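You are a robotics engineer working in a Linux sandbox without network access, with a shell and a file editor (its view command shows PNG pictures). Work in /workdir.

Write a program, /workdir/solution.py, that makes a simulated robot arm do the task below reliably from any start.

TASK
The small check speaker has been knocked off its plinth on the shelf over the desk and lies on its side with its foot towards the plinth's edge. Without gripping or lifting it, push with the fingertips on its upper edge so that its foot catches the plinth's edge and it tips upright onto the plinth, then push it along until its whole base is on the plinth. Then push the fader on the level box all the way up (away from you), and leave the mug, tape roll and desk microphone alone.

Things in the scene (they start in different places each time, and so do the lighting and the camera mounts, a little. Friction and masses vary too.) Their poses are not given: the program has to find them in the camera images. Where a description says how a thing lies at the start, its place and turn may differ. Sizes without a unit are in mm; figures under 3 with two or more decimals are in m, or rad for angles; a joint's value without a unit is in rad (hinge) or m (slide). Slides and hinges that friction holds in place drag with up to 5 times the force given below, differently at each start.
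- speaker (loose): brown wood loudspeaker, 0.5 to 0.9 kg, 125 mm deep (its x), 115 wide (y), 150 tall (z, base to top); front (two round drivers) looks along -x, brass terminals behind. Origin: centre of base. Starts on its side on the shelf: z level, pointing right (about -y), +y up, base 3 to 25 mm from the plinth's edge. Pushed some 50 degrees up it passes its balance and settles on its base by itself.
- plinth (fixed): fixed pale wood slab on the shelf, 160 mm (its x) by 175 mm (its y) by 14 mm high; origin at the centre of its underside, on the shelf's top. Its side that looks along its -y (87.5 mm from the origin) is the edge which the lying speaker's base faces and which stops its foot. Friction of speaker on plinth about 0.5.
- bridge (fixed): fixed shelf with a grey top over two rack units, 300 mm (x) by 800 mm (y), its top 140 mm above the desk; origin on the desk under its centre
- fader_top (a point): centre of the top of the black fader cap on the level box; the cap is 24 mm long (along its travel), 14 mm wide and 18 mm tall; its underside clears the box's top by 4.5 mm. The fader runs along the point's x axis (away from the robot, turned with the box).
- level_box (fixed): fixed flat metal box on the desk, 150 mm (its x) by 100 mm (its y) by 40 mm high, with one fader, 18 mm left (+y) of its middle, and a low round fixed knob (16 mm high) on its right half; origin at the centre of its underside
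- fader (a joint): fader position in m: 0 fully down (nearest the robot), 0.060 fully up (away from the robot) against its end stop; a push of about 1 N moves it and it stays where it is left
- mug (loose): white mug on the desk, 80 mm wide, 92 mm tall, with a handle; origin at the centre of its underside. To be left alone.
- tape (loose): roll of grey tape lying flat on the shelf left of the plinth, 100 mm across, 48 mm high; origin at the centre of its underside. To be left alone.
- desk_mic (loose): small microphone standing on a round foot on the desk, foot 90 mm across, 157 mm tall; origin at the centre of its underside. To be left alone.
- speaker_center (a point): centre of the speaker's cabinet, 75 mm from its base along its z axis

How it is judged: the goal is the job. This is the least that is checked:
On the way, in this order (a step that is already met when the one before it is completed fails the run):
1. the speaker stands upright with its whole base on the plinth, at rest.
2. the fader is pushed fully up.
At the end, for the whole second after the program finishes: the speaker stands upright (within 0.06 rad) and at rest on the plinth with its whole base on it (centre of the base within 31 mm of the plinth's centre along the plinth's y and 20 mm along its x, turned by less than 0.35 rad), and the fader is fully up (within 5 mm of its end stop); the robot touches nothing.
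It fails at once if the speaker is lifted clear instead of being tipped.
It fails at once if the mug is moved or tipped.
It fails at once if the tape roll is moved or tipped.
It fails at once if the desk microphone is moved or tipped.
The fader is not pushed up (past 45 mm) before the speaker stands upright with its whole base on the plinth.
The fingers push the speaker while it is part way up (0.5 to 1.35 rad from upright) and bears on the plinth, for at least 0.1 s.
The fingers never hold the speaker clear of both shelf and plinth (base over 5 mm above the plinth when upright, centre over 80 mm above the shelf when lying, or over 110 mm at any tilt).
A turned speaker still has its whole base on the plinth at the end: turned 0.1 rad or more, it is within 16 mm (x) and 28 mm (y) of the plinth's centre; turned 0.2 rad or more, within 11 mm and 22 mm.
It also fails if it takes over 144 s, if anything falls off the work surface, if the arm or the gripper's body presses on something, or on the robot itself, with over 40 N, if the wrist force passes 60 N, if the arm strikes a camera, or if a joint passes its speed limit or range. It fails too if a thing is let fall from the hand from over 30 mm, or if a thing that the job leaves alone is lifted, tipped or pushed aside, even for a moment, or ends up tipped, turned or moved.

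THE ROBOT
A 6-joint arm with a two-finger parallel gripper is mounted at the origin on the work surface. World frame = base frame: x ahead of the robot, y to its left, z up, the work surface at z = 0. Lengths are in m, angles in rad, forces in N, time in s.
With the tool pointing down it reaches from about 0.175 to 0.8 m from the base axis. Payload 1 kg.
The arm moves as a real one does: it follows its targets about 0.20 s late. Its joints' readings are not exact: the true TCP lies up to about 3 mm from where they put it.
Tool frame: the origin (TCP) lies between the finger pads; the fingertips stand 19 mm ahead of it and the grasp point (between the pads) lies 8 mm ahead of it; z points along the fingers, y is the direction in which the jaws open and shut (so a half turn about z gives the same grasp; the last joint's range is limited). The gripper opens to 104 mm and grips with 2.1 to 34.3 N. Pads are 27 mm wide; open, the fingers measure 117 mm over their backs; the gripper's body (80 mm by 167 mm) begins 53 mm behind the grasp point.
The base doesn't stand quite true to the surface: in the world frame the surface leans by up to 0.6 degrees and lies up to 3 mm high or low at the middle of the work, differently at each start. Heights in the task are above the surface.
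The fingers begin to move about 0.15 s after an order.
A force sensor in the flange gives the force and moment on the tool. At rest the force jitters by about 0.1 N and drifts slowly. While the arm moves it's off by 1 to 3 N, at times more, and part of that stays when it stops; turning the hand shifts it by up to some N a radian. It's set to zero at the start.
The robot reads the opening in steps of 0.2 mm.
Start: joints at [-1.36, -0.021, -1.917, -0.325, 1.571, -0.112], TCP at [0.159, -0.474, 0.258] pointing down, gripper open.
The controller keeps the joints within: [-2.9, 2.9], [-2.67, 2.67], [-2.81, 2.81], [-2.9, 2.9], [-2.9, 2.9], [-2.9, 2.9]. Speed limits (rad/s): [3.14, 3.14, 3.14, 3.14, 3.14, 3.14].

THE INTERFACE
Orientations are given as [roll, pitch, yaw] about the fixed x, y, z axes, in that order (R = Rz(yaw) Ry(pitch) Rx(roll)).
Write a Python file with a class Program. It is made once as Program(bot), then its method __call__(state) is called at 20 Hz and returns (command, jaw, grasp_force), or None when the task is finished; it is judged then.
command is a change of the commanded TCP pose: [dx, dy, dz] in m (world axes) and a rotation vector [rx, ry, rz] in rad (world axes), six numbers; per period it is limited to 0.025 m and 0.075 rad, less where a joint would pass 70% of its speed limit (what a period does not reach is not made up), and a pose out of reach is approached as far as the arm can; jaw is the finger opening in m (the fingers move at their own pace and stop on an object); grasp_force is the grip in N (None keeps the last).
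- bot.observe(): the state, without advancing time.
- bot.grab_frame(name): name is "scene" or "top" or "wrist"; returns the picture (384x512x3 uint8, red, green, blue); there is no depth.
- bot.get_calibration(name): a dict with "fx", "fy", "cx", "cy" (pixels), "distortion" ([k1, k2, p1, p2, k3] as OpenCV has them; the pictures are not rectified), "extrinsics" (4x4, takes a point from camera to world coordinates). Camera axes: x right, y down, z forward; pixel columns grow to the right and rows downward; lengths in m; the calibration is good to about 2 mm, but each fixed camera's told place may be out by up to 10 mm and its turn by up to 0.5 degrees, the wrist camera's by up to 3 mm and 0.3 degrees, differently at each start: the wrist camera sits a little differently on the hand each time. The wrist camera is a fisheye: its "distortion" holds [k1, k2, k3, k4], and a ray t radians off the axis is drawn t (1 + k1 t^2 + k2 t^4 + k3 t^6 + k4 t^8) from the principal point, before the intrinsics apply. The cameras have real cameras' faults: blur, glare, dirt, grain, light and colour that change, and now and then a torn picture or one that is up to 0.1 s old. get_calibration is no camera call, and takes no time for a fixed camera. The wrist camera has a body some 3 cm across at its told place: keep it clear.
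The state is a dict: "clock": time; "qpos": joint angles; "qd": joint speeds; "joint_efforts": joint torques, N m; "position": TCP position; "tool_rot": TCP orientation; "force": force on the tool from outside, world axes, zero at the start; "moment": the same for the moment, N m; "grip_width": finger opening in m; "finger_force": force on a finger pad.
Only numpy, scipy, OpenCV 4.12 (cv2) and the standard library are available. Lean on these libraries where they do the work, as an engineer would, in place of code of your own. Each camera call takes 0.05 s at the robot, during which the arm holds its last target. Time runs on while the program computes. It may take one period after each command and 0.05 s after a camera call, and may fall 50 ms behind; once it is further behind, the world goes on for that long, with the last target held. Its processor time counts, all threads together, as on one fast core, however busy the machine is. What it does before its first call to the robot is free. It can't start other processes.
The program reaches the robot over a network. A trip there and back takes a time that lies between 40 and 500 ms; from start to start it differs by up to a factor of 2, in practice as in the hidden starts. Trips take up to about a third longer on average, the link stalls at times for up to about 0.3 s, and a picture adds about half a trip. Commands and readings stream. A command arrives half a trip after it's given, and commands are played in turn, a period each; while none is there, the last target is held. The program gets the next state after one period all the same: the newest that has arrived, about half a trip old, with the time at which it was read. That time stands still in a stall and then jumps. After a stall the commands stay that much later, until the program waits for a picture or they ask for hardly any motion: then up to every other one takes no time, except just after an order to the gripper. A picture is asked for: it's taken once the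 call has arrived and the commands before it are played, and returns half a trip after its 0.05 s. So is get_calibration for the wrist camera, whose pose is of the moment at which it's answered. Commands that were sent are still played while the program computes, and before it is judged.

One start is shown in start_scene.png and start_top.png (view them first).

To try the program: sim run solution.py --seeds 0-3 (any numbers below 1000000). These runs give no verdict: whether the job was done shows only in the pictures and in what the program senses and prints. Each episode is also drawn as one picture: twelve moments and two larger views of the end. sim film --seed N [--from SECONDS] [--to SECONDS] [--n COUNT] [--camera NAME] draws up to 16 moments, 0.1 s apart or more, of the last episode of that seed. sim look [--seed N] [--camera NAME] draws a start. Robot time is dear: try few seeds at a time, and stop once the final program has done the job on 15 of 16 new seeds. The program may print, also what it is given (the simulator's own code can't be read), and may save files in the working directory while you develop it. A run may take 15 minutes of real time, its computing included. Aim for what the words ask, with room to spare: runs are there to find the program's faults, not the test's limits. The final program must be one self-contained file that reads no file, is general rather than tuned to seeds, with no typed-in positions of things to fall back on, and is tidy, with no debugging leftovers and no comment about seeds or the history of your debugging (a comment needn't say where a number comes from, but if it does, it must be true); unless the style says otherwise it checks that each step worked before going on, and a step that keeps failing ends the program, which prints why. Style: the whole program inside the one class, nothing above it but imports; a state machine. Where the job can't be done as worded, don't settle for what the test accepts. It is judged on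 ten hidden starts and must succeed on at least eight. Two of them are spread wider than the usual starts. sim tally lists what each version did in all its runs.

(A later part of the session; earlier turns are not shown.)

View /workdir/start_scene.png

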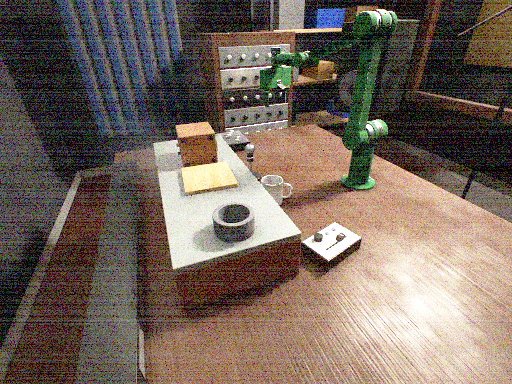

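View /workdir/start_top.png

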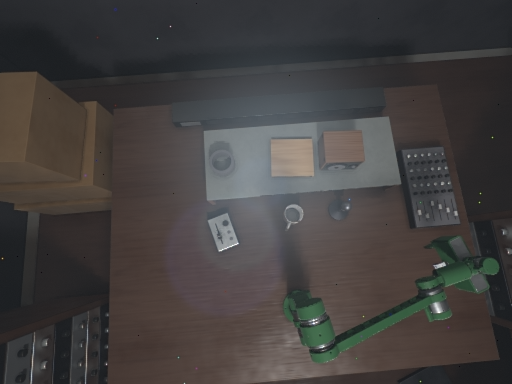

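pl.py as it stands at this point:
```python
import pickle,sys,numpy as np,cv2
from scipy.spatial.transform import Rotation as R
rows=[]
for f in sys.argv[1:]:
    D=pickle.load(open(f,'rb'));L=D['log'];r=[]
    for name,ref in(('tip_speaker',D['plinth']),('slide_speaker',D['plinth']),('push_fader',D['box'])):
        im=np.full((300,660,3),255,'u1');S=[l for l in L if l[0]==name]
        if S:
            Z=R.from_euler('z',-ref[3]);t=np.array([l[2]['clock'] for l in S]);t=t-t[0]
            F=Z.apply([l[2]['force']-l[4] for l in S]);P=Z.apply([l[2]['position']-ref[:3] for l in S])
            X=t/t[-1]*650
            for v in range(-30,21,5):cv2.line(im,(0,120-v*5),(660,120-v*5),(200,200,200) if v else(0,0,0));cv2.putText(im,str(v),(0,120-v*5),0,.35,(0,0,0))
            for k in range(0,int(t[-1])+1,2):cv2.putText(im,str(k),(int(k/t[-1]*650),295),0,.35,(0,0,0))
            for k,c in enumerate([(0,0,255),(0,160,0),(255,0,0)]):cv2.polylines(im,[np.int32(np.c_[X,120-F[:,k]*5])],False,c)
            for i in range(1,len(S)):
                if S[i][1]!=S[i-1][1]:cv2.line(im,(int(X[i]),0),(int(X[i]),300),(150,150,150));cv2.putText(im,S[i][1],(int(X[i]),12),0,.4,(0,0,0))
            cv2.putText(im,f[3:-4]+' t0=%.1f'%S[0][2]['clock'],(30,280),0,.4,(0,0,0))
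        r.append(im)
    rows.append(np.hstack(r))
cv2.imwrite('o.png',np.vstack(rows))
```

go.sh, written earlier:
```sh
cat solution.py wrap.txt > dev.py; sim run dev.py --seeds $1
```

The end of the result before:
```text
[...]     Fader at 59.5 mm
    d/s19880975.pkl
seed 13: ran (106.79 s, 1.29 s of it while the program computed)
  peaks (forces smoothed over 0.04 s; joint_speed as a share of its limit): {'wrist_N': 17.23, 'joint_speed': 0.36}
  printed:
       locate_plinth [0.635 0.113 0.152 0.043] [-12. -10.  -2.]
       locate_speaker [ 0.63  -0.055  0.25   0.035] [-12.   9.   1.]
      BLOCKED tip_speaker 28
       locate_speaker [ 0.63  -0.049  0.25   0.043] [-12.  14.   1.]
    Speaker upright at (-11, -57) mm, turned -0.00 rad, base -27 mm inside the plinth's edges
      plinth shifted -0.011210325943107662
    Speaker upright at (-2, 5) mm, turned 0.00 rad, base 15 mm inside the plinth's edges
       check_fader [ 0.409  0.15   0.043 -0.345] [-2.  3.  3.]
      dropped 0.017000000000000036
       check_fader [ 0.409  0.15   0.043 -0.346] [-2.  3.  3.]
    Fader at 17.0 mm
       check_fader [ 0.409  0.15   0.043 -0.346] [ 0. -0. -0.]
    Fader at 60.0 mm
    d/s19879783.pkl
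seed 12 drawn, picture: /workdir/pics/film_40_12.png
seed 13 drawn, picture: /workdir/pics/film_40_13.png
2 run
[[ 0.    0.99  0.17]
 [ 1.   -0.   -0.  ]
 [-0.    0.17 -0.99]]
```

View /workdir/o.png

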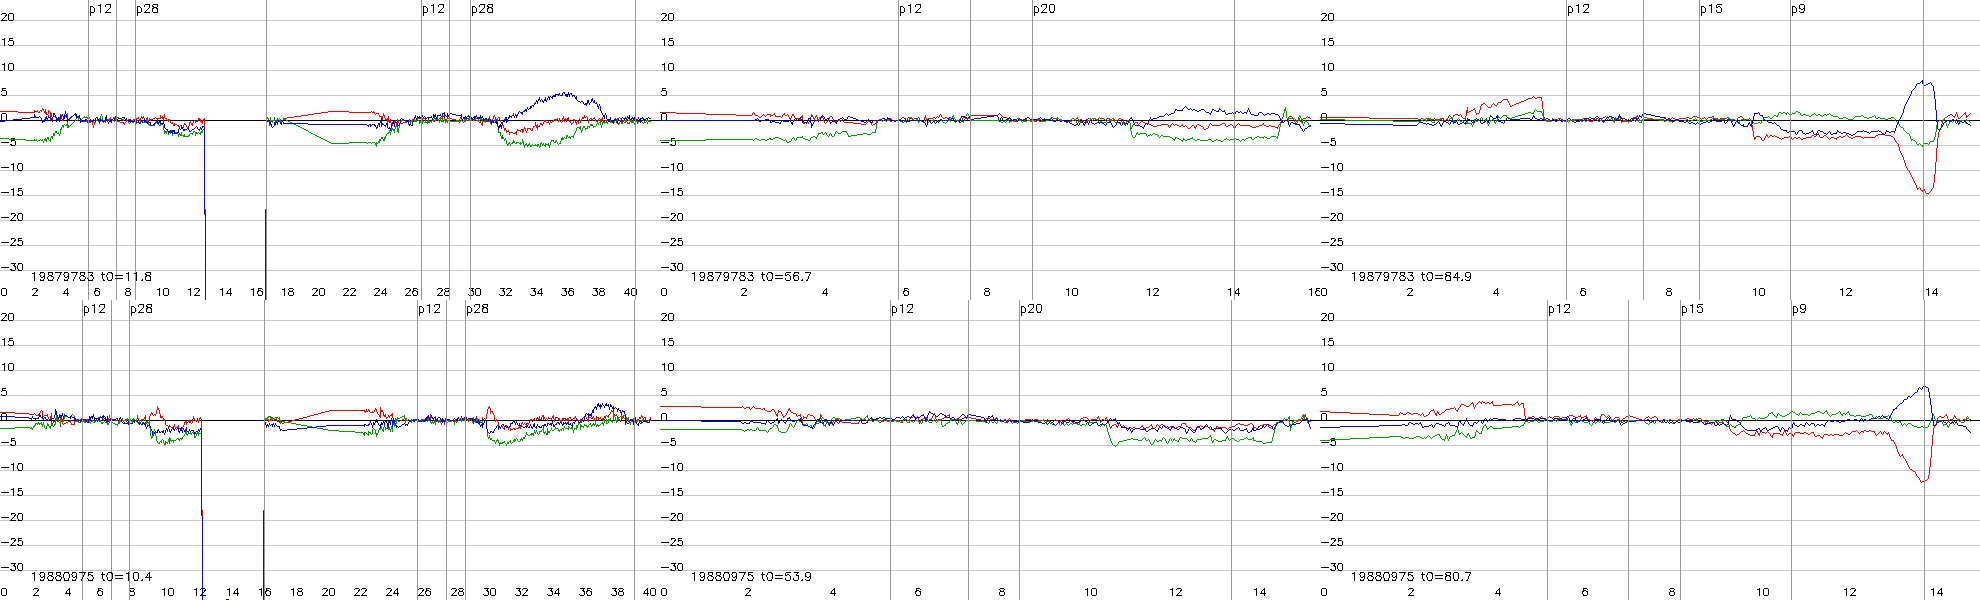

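```bash
cd /workdir; cat solution.py; awk 'length>120' solution.py; sim run solution.py --seeds 10-11
```

```text
import cv2
import numpy as np
from scipy.optimize import minimize
from scipy.spatial.transform import Rotation


class Program:
    """Tips the speaker upright onto its plinth, centres it, then pushes the fader up.

    A state machine: each state is a generator that yields one motion command per
    period and returns the name of the next state. A thing's pose is
    [x, y, z, yaw] of the centre of its upper face.
    """

    class Failure(Exception):
        """A step kept failing; the text says why."""

    PERIOD = 0.05
    TRIES = 3

    # Things
    SHELF, SHELF_HEIGHT = (0.300, 0.800), 0.140
    PLINTH, PLINTH_HEIGHT = (0.160, 0.175), 0.014
    DEPTH, WIDTH, HEIGHT = 0.125, 0.115, 0.150
    ROUNDING = 0.005            # the cabinet's outline is seen this far below its upper face
    FACEPLATE, BOX_HEIGHT = (0.142, 0.092), 0.040
    FADER_LEFT, FADER_TRAVEL = 0.018, 0.060
    CAP_LENGTH, CAP_TOP = 0.024, 0.0225

    # Hand
    TIP_AHEAD, TIP_HALF_WIDTH, TIP_THICKNESS = 0.019, 0.0135, 0.0065
    BODY, BODY_BEHIND = (0.080, 0.167), 0.045
    JAW_OPEN, JAW_SPEAKER, JAW_FADER = 0.104, 0.076, 0.006
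    JAW_FORCE = 20.0
    LEAN_LOOK, LEAN_TIP, LEAN_SLIDE, LEAN_FADER = 0.08, 0.2, 0.65, 0.17
    TRAVEL_HEIGHT = 0.38

    # Weights of the Lab channels in the step from outside a thing to inside it
    PALE_WOOD, BROWN_WOOD, BARE_METAL = (0.3, 0.0, 1.0), (-0.15, 1.0, 0.2), (1.0, -0.5, 0.0)
    # Where the wrist camera goes, beside the thing, after each look in a row that missed it
    VIEWPOINTS = ((0, 0, 0), (-0.02, 0.035, 0.01), (-0.02, -0.035, 0.02), (0.01, 0.02, 0.03), (-0.03, 0, 0.04))

    def __init__(self, bot):
        self.bot = bot
        self.state = bot.observe()
        self.position = np.array(self.state["position"])
        self.rotation = Rotation.from_euler("xyz", self.state["tool_rot"])
        self.jaw = self.JAW_OPEN
        self.force_zero = np.zeros(3)
        self.attempts = {}
        self.misses = 0
        self.fader_push_height = 0.012
        self.camera_in_hand = self.shelf = self.plinth = self.speaker = self.box = self.fader = None
        self.states = {
            "survey": self.survey,
            "locate_plinth": self.locate_plinth,
            "locate_speaker": self.locate_speaker,
            "tip_speaker": self.tip_speaker,
            "check_speaker": self.check_speaker,
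            "slide_speaker": self.slide_speaker,
            "check_fader": self.check_fader,
            "push_fader": self.push_fader,
        }
        self.running = self.states["survey"]()

    def __call__(self, state):
        self.state = state
        while self.running is not None:
            try:
                return next(self.running), self.jaw, self.JAW_FORCE
            except StopIteration as end:
                self.running = self.states[end.value]() if end.value else None
            except self.Failure as why:
                print(f"Giving up: {why}")
                self.running = None
        return None

    # ------------------------------------------------------------------ states

    def survey(self):
        """Finds the things roughly in the top camera."""
        self.attempt("survey", "the top camera does not show the plinth, speaker and level box")
        view = self.look("top")
        self.shelf, _ = self.search(view, self.SHELF, [0.5, 0, self.SHELF_HEIGHT, 0], (0.3, 0.4), 0.3, 0.005)
        self.plinth, plinth_contrast = self.search_plinth(view)
        self.box, box_contrast = self.search(
            view, self.FACEPLATE, [0.35, 0, self.BOX_HEIGHT, 0], (0.3, 0.65), 1.1, 0.004, self.BARE_METAL)
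        if plinth_contrast < 1.5 or box_contrast < 4:
            yield from self.wait(1)
            return "survey"
        hand_to_camera = self.bot.get_calibration("wrist")["extrinsics"][:3, 3] - self.position
        self.camera_in_hand = self.rotation.inv().apply(hand_to_camera)
        yield from self.rise()
        return "locate_plinth"

    def locate_plinth(self):
        """Measures the plinth with the wrist camera."""
        view = yield from self.look_down_on(self.plinth, 0.34)
        found = self.measure(view, self.PLINTH, self.plinth, (0.04, 0.04), 0.15, self.PALE_WOOD)
        if not self.seen(found, "the plinth"):
            return "locate_plinth"
        correction = np.r_[found[:2] - self.plinth[:2], 0, 0]
        self.plinth, self.shelf, self.box = found, self.shelf + correction, self.box + correction
        return "locate_speaker"

    def locate_speaker(self):
        """Measures the lying speaker with the wrist camera."""
        guess = self.shifted(self.plinth, *self.plinth_to_lying_speaker())
        view = yield from self.look_down_on(guess, 0.27)
        found = self.measure(view, (self.DEPTH, self.HEIGHT), guess, (0.045, 0.04), 0.25, self.BROWN_WOOD)
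        if not self.seen(found, "the speaker"):
            return "check_speaker" if "tip_speaker" in self.attempts else "locate_speaker"
        self.speaker = found
        return "tip_speaker"

    def tip_speaker(self):
        """Pushes the foot against the plinth, then follows the upper edge as it swings up and over."""
        self.attempt("tip_speaker", "the speaker does not tip upright")
        x, y, _ = self.offset(self.plinth, self.speaker)
        pivot = self.shifted(self.plinth, x, -self.PLINTH[1] / 2)
        gap = -self.PLINTH[1] / 2 - y - self.HEIGHT / 2
        hand, lead = self.speaker_hand(self.LEAN_TIP)

        def tcp(angle, back=0.0):
            # The tips creep up towards the edge, so that their friction helps and cannot wedge the speaker.
            below_edge = np.interp(angle, [0, 1.2], [0.019, 0.011])
            # The base slides down over the pivot while the foot stays on the shelf.
            up = self.WIDTH - below_edge - self.PLINTH_HEIGHT / np.cos(min(angle, 1.0))
            c, s = np.cos(angle), np.sin(angle)
            return self.shifted(pivot, 0, up * s - self.HEIGHT * c - back, up * c + self.HEIGHT * s)[:3] - lead

        self.jaw = self.JAW_SPEAKER
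        arrived = yield from self.approach(tcp(0, gap + 0.02), hand, 0.06)
        tipped = arrived and (yield from self.push([tcp(a, -0.001) for a in np.linspace(0, 1.45, 40)], 0.025, 28))
        yield from self.wait(0.5)
        yield from self.rise()
        if not tipped:
            return "locate_speaker"
        self.speaker = self.shifted(self.plinth, x, -0.055, self.HEIGHT - self.ROUNDING)
        return "check_speaker"

    def check_speaker(self):
        """Looks whether the speaker stands, and whether it stands well inside the plinth."""
        x, y, _ = self.offset(self.plinth, self.speaker)
        guess = self.shifted(self.plinth, x, max(y, -0.055), self.HEIGHT - self.ROUNDING)
        view = yield from self.look_down_on(guess, 0.23)
        found = self.measure(view, (self.DEPTH, self.WIDTH), guess, (0.035, 0.045), 0.3, self.BROWN_WOOD)
        if not self.seen(found, "the speaker standing on the plinth"):
            return "locate_speaker" if self.misses == 2 else "check_speaker"
        self.speaker = found
        x, y, _ = self.offset(self.plinth, found)
        turn = found[3] - self.plinth[3]
        c, s = np.cos(turn), abs(np.sin(turn))
        footprint = np.array([[c, s], [s, c]]) @ [self.DEPTH, self.WIDTH]
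        margin = np.min((self.PLINTH - footprint) / 2 - np.abs([x, y]))
        print(f"Speaker upright at ({x * 1e3:.0f}, {y * 1e3:.0f}) mm, turned {turn:.2f} rad, "
              f"base {margin * 1e3:.0f} mm inside the plinth's edges")
        wanted = 0.006 if self.attempts.get("slide_speaker", 0) < 2 else 0.001
        return "check_fader" if margin > wanted else "slide_speaker"

    def slide_speaker(self):
        """Pushes the standing speaker, low down so that it slides, to the plinth's middle."""
        self.attempt("slide_speaker", "the speaker's whole base does not come onto the plinth")
        x, y, _ = self.offset(self.plinth, self.speaker)
        # The tips steer it sideways only while they also push it on.
        goal_y = np.clip(y + 3 * abs(x), 0, 0.018)
        sideways = 0.45 * max(goal_y - y, 0)
        goal_x = x - np.clip(x, -sideways, sideways)
        hand, lead = self.speaker_hand(self.LEAN_SLIDE)

        def tcp(x, y):
            return self.shifted(self.plinth, x, y - self.WIDTH / 2, 0.040)[:3] - lead

        self.jaw = self.JAW_SPEAKER
        arrived = yield from self.approach(tcp(x, y - 0.03), hand, 0.16)
        if arrived and (yield from self.push([tcp(x, y), tcp(goal_x, goal_y)], 0.02, 20)):
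            yield from self.wait(0.5)
            yield from self.move(tcp(goal_x, goal_y - 0.03))
            self.speaker = self.shifted(self.plinth, goal_x, goal_y, self.HEIGHT - self.ROUNDING)
        yield from self.rise()
        return "check_speaker"

    def check_fader(self):
        """Measures the level box and how far up the fader is."""
        view = yield from self.look_down_on(self.shifted(self.box, 0, self.FADER_LEFT), 0.30)
        found = self.measure(view, self.FACEPLATE, self.box, (0.04, 0.04), 0.15, self.BARE_METAL)
        self.fader = None if found is None else self.read_fader(view, found)
        if not self.seen(self.fader, "the fader"):
            return "check_fader"
        self.box = found
        print(f"Fader at {self.fader * 1e3:.1f} mm")
        return None if self.fader > self.FADER_TRAVEL - 0.0025 else "push_fader"

    def push_fader(self):
        """Pushes the cap from behind until it meets its end stop."""
        self.attempt("push_fader", "the fader does not go all the way up")
        hand, lead, self.jaw = self.fader_hand()

        def tcp(fader):
            return self.behind_cap(fader) - lead

        if not (yield from self.approach(tcp(self.fader - 0.015), hand, 0.08)):
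            self.fader_push_height += 0.004
            return "check_fader"
        stopped = True
        if (yield from self.push([tcp(self.FADER_TRAVEL - 0.006)], 0.025, 15)):
            stopped = not (yield from self.push([tcp(self.FADER_TRAVEL + 0.012)], 0.004, 9))
            yield from self.move(tcp(self.FADER_TRAVEL - 0.018))
        if not stopped:
            self.fader_push_height -= 0.003
        yield from self.move(self.position + [0, 0, 0.12])
        return "check_fader"

    def attempt(self, step, trouble):
        """Counts a try at a step and ends the program after too many."""
        self.attempts[step] = self.attempts.get(step, 0) + 1
        if self.attempts[step] > self.TRIES:
            raise self.Failure(trouble)

    def seen(self, found, thing):
        """Whether a look found its thing; ends the program after too many misses in a row."""
        self.misses = self.misses + 1 if found is None else 0
        if self.misses == len(self.VIEWPOINTS):
            raise self.Failure(f"the wrist camera does not show {thing}")
        return found is not None

    # ---------------------------------------------------------------- geometry

    @staticmethod
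    def shifted(pose, x=0.0, y=0.0, z=0.0):
        """The pose moved along its own axes."""
        c, s = np.cos(pose[3]), np.sin(pose[3])
        return np.add(pose, [c * x - s * y, s * x + c * y, z, 0])

    @staticmethod
    def offset(pose, other):
        """The position of another pose, or of several points, along the pose's axes."""
        return Rotation.from_euler("z", -pose[3]).apply(other[..., :3] - pose[:3])

    @staticmethod
    def hand(yaw, lean=0.0):
        """Fingers down, camera side towards yaw; a lean swings the tips away from that side."""
        return Rotation.from_euler("xyz", [np.pi, lean, yaw])

    def speaker_hand(self, lean):
        """The hand that pushes along the plinth's y, and the way from its TCP to its tips' leading edge."""
        hand = self.hand(self.plinth[3] - np.pi / 2, lean)
        return hand, hand.apply([-self.TIP_HALF_WIDTH, 0, self.TIP_AHEAD])

    def fader_hand(self):
        """The hand, its TCP's way to the leading edge and the jaw; turned sideways if the shelf is in the way."""
        across = self.hand(self.box[3], -self.LEAN_FADER)
        along = across * Rotation.from_euler("z", -np.pi / 2)
        options = [(across, across.apply([self.TIP_HALF_WIDTH, 0, self.TIP_AHEAD]), self.JAW_FADER),
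                   (along, along.apply([0, self.TIP_THICKNESS, self.TIP_AHEAD]), 0.0)]
        grid = np.mgrid[-0.5:0.5:9j, -0.5:0.5:17j].reshape(2, -1).T * self.BODY
        underside = np.c_[grid, np.full(len(grid), -self.BODY_BEHIND)]

        def clearance(option):
            hand, lead, _ = option
            body = np.vstack([self.behind_cap(fader) - lead + hand.apply(underside)
                              for fader in (self.fader - 0.015, self.FADER_TRAVEL + 0.005)])
            outside = np.abs(self.offset(self.shelf, body)[:, :2]) - np.divide(self.SHELF, 2)
            return min(outside.max(axis=1).min(), 0.015)

        return max(options, key=clearance)

    def behind_cap(self, fader):
        """Where the tips meet the cap at this position of the fader."""
        x = fader - (self.FADER_TRAVEL + self.CAP_LENGTH) / 2
        return self.shifted(self.box, x, self.FADER_LEFT, self.fader_push_height)[:3]

    def plinth_to_lying_speaker(self):
        """The way from the plinth's pose to that of a speaker lying a middling gap from its edge."""
        return np.array([0, -(self.PLINTH[1] + self.HEIGHT) / 2 - 0.014,
                         self.WIDTH - self.PLINTH_HEIGHT - self.ROUNDING])

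    # ------------------------------------------------------------------ motion

    def wait(self, seconds):
        for _ in range(round(seconds / self.PERIOD)):
            yield np.zeros(6)

    def move(self, position, rotation=None):
        """A smooth straight move through free space."""
        way = np.subtract(position, self.position)
        turn = np.zeros(3) if rotation is None else (rotation * self.rotation.inv()).as_rotvec()
        seconds = max(np.linalg.norm(way) / 0.2, np.linalg.norm(turn) / 0.7, 0.5)
        phases = np.linspace(0, np.pi, round(seconds / self.PERIOD) + 1)
        for share in np.diff(-np.cos(phases) / 2):
            yield self.step(way * share, turn * share)

    def step(self, way, turn=(0, 0, 0)):
        self.position = self.position + way
        self.rotation = Rotation.from_rotvec(turn) * self.rotation
        return np.r_[way, turn]

    def rise(self):
        yield from self.move([*self.position[:2], max(self.position[2], self.TRAVEL_HEIGHT)])

    def rest(self):
        """Waits until all commands are played and the arm is still."""
        self.bot.get_calibration("wrist")
        yield from self.wait(0.3)
        for _ in range(30):
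            if np.abs(self.state["qd"]).max() < 0.015:
                break
            yield np.zeros(6)

    def settle(self):
        """Comes to rest in free space, takes out the pose error and zeroes the force."""
        yield from self.rest()
        position, rotation = self.position, self.rotation
        self.position = np.array(self.state["position"])
        self.rotation = Rotation.from_euler("xyz", self.state["tool_rot"])
        self.force_zero = np.array(self.state["force"])
        yield from self.move(position, rotation)

    def approach(self, position, hand, height):
        """Comes down to the position from this height above it; False if something is in the way."""
        yield from self.move(position + [0, 0, height], hand)
        yield from self.settle()
        arrived = yield from self.push([position], height / 1.8, 12)
        if arrived:
            yield from self.settle()
        return arrived

    def push(self, waypoints, speed, force_limit):
        """Follows the waypoints at an even speed; at the force limit it backs out the same way and returns False."""
        path = np.vstack([self.position, waypoints])
        along = np.r_[0, np.cumsum(np.linalg.norm(np.diff(path, axis=0), axis=1))]

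        def stations(start, end, speed):
            return np.linspace(start, end, int(abs(end - start) / speed / self.PERIOD) + 2)[1:]

        def step_to(distance):
            return self.step([np.interp(distance, along, axis) for axis in path.T] - self.position)

        for distance in stations(0, along[-1], speed):
            if np.linalg.norm(self.state["force"] - self.force_zero) > force_limit:
                yield from map(step_to, stations(distance, 0, max(speed, 0.03)))
                return False
            yield step_to(distance)
        return True

    # ------------------------------------------------------------------ vision

    def look(self, camera):
        """A view: a Lab picture, the median of three, and its calibration."""
        picture = np.median([self.bot.grab_frame(camera) for _ in range(3)], axis=0)
        return cv2.cvtColor(np.float32(picture / 255), cv2.COLOR_RGB2Lab), self.bot.get_calibration(camera)

    def look_down_on(self, pose, distance):
        """Brings the wrist camera over the pose, going across before going down, and returns its view."""
        self.jaw = self.JAW_OPEN
        hand = self.hand(pose[3], -self.LEAN_LOOK)
        camera = self.shifted(pose, *self.VIEWPOINTS[self.misses])[:3] + [0, 0, distance]
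        target = camera - hand.apply(self.camera_in_hand)
        if target[2] < self.position[2] - 0.05:
            yield from self.move([*target[:2], self.position[2]], hand)
        yield from self.move(target, hand)
        yield from self.rest()
        return self.look("wrist")

    @staticmethod
    def sample(view, pose, x, y):
        """The picture's colours at points (x, y) of the level plane through the pose."""
        picture, calibration = view
        c, s = np.cos(pose[3]), np.sin(pose[3])
        world = np.dstack([pose[0] + c * x - s * y, pose[1] + s * x + c * y, np.full(x.shape, pose[2])])
        extrinsics, k = calibration["extrinsics"], calibration["distortion"]
        ray = (world - extrinsics[:3, 3]) @ extrinsics[:3, :3]
        flat = ray[..., :2] / ray[..., 2:]
        radius = np.linalg.norm(flat, axis=-1, keepdims=True) + 1e-9
        if len(k) == 4:
            angle = np.arctan(radius)
            scale = angle / radius * np.polyval([*k[::-1], 1], angle ** 2)
        else:
            scale = np.polyval([k[4], k[1], k[0], 1], radius ** 2)
        pixels = flat * scale * [calibration["fx"], calibration["fy"]] + [calibration["cx"], calibration["cy"]]
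        return cv2.remap(picture, np.float32(pixels), None, cv2.INTER_LINEAR, borderMode=cv2.BORDER_REPLICATE)

    @staticmethod
    def contrast(steps, colour):
        """One figure for the colour steps across four sides, high only if all four show."""
        strength = np.linalg.norm(steps, axis=-1) if colour is None else np.maximum(steps @ np.float32(colour), 0)
        return np.exp(np.log(strength + 0.5).mean(axis=0)) - 0.5

    def search(self, view, size, guess, span, turn, cell, colour=None):
        """The best level rectangle of this size within span and turn of the guess, and its contrast."""
        half = np.round(np.divide(size, 2 * cell)).astype(int)
        reach = np.round(np.divide(span, cell)).astype(int)
        x, y = np.meshgrid(*[np.arange(-n, n + 1) * cell for n in half + reach + 1], indexing="ij")
        best, best_score = None, -np.inf
        count = int(turn * max(size) / cell / 2) + 1
        for yaw in np.linspace(-turn, turn, 2 * count + 1):
            pose = np.add(guess, [0, 0, 0, yaw])
            plan = self.sample(view, pose, x, y)
            steps = []
            for axis, side in enumerate([(2 * half[1] - 1, 1), (1, 2 * half[0] - 1)]):
                slope = cv2.blur(np.gradient(plan, axis=axis), side)
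                for sign in (-1, 1):
                    i, j = half + 1 + sign * half * (np.arange(2) == axis)
                    steps.append(-sign * slope[i:i + 2 * reach[0] + 1, j:j + 2 * reach[1] + 1])
            _, score, _, (j, i) = cv2.minMaxLoc(self.contrast(np.array(steps), colour))
            if score > best_score:
                best, best_score = self.shifted(pose, (i - reach[0]) * cell, (j - reach[1]) * cell), score
        return best, best_score

    def search_plinth(self, view):
        """The plinth that has the speaker lying beside it; glare can hide either, so each leads in turn."""
        way = self.plinth_to_lying_speaker()
        lying, on_shelf = (self.DEPTH, self.HEIGHT), self.shifted(self.shelf, z=self.PLINTH_HEIGHT)
        wide, near = ((0.11, 0.33), 0.6, 0.004), ((0.04, 0.025), 0.2, 0.002)
        plinth, first = self.search(view, self.PLINTH, on_shelf, *wide, self.PALE_WOOD)
        _, second = self.search(view, lying, self.shifted(plinth, *way), *near)
        pairs = [(plinth, np.sqrt(abs(first * second)))]
        speaker, first = self.search(view, lying, self.shifted(on_shelf, z=way[2]), *wide)
        plinth, second = self.search(view, self.PLINTH, self.shifted(speaker, *-way), *near, self.PALE_WOOD)
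        pairs.append((plinth, np.sqrt(abs(first * second))))
        return max(pairs, key=lambda pair: pair[1])

    def measure(self, view, size, guess, span, turn, colour=None):
        """Searches for a rectangle and refines its pose, height included; None if it is not there."""
        def blurred(sigma):
            return cv2.GaussianBlur(view[0], (0, 0), sigma), view[1]

        normals = np.array([[1, 0], [-1, 0], [0, 1], [0, -1]])[:, None]
        outline = (normals + normals[..., ::-1] * np.linspace(-0.85, 0.85, 60)[:, None]) * np.divide(size, 2)

        def steps(pose, view, margin):
            points = np.concatenate([outline - normals * margin, outline + normals * margin])
            sides = self.sample(view, pose, points[..., 0], points[..., 1]).mean(axis=1)
            return sides[:4] - sides[4:]

        pose, _ = self.search(blurred(1.5), size, guess, span, turn, 0.002, colour)
        for margin in (0.003, 0.0012):
            smooth = blurred(600 * margin)
            simplex = np.vstack([pose, pose + np.diag([1, 1, 2, 8]) * margin])
            pose = minimize(lambda p: -self.contrast(steps(p, smooth, margin), colour), pose, method="Nelder-Mead",
                            options={"initial_simplex": simplex, "xatol": 1e-4, "fatol": 1e-2}).x
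        weakest = np.linalg.norm(steps(pose, smooth, 0.002), axis=1).min()
        return pose if weakest > 3 and abs(pose[2] - guess[2]) < 0.015 else None

    def read_fader(self, view, box):
        """The fader's position, from its cap's two dark halves and the white line between them."""
        cell = 0.0005
        along = np.arange(-0.052, 0.052, cell)
        across = np.array([-0.005, -0.004, -0.003, 0.003, 0.004, 0.005])
        x, y = np.meshgrid(along, across, indexing="ij")
        profile = self.sample(view, self.shifted(box, 0, self.FADER_LEFT, self.CAP_TOP), x, y)[..., 0].mean(axis=1)
        distance = np.abs(np.arange(-0.016, 0.016 + cell / 2, cell))
        pattern = np.float32((distance < 0.0015) | (distance > self.CAP_LENGTH / 2))
        match = cv2.matchTemplate(profile[None], cv2.GaussianBlur(pattern[None], (0, 0), 1.5), cv2.TM_CCOEFF_NORMED)[0]
        if match.max() < 0.6:
            return None
        return along[match.argmax() + len(pattern) // 2] + self.FADER_TRAVEL / 2
seed 10: ran (81.08 s, 1.28 s of it while the program computed)
  peaks (forces smoothed over 0.04 s; joint_speed as a share of its limit): {'wrist_N': 21.34, 'joint_speed': 0.36}
  printed:
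    Speaker upright at (11, -58) mm, turned -0.01 rad, base -28 mm inside the plinth's edges
    Speaker upright at (1, -0) mm, turned -0.00 rad, base 16 mm inside the plinth's edges
    Fader at 4.0 mm
    Fader at 60.0 mm
seed 11: ran (79.36 s, 1.77 s of it while the program computed)
  peaks (forces smoothed over 0.04 s; joint_speed as a share of its limit): {'wrist_N': 14.72, 'joint_speed': 0.36}
  printed:
    Speaker upright at (-8, -54) mm, turned -0.00 rad, base -24 mm inside the plinth's edges
    Speaker upright at (-3, -2) mm, turned -0.00 rad, base 14 mm inside the plinth's edges
    Fader at 17.5 mm
    Fader at 60.0 mm
seed 10 drawn, picture: /workdir/pics/film_42_10.png
seed 11 drawn, picture: /workdir/pics/film_42_11.png
2 run
```

View /workdir/pics/film_42_10.png

```bash
cd /workdir; sim film --seed 10 --from 66 --to 79 --n 12 --camera top
```

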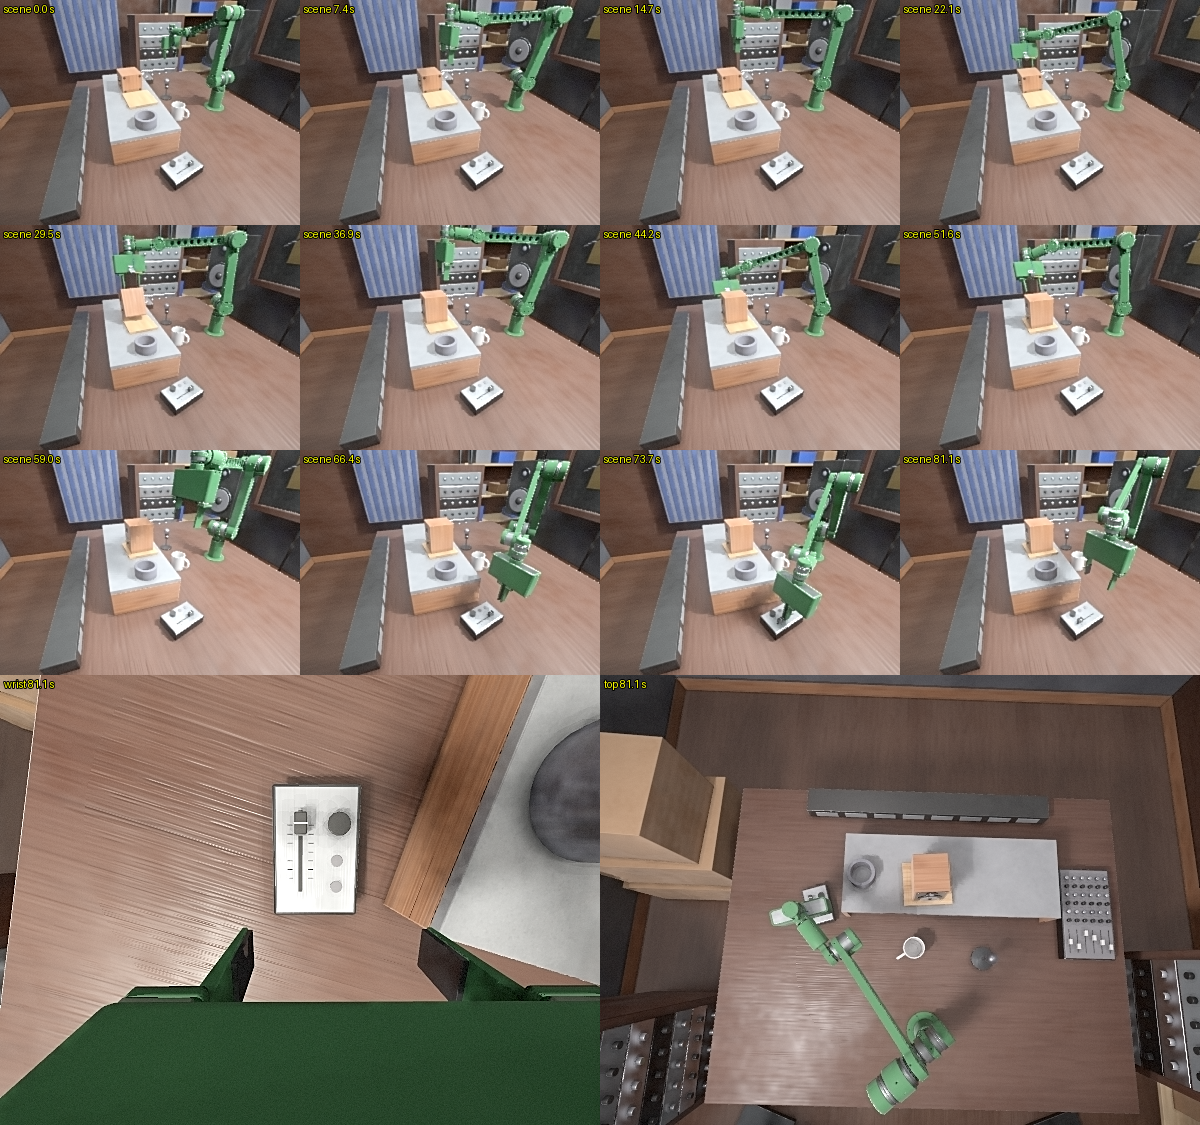

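```text
picture: /workdir/pics/part_3_10.png
```

View /workdir/pics/part_3_10.png

```bash
cd /workdir; mv d/s*.pkl old/; sh go.sh 10; python3 pl.py d/s*.pkl
```

View /workdir/o.png

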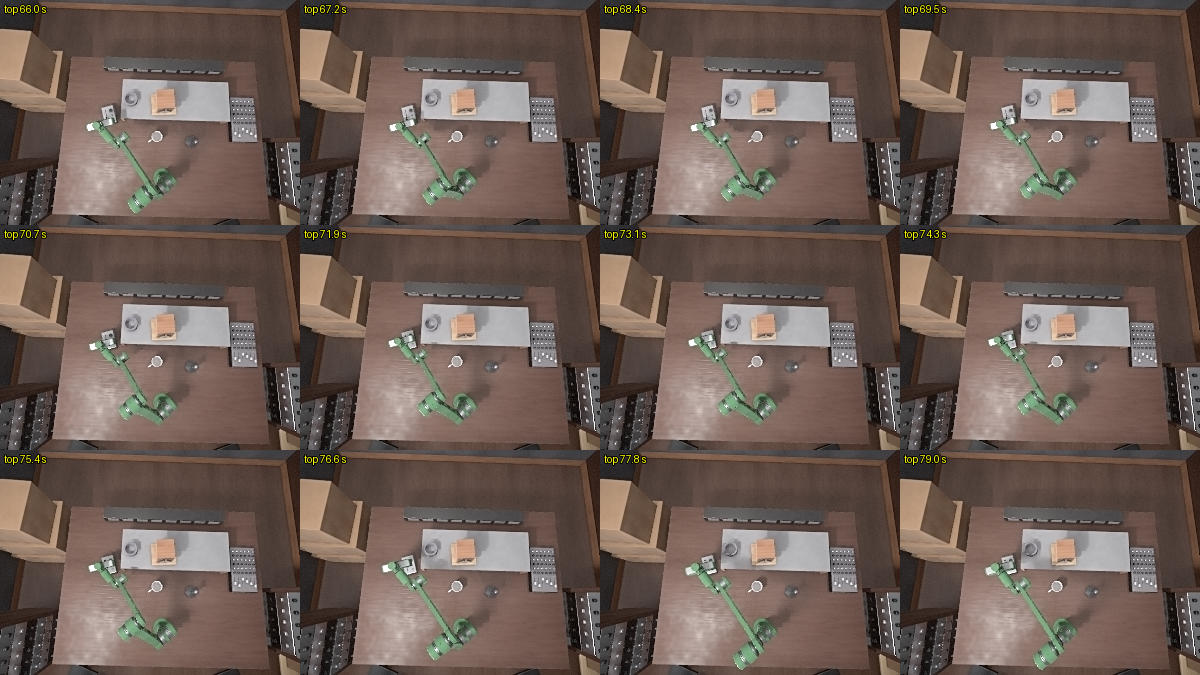

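```text
seed 10: ran (80.95 s, 1.26 s of it while the program computed)
  peaks (forces smoothed over 0.04 s; joint_speed as a share of its limit): {'wrist_N': 20.59, 'joint_speed': 0.36}
  printed:
       locate_plinth [0.535 0.011 0.152 0.074] [-4.  2. -2.]
       locate_speaker [ 0.558 -0.166  0.248  0.092] [10. -2. -0.]
    Speaker upright at (12, -58) mm, turned -0.01 rad, base -28 mm inside the plinth's edges
    Speaker upright at (1, -0) mm, turned -0.00 rad, base 16 mm inside the plinth's edges
       check_fader [0.46  0.43  0.043 0.298] [-1. -4.  3.]
    Fader at 4.0 mm
       check_fader [0.46  0.43  0.042 0.298] [-0. -0. -0.]
    Fader at 60.0 mm
    d/s20184593.pkl
seed 10 drawn, picture: /workdir/pics/film_43_10.png
1 run
```

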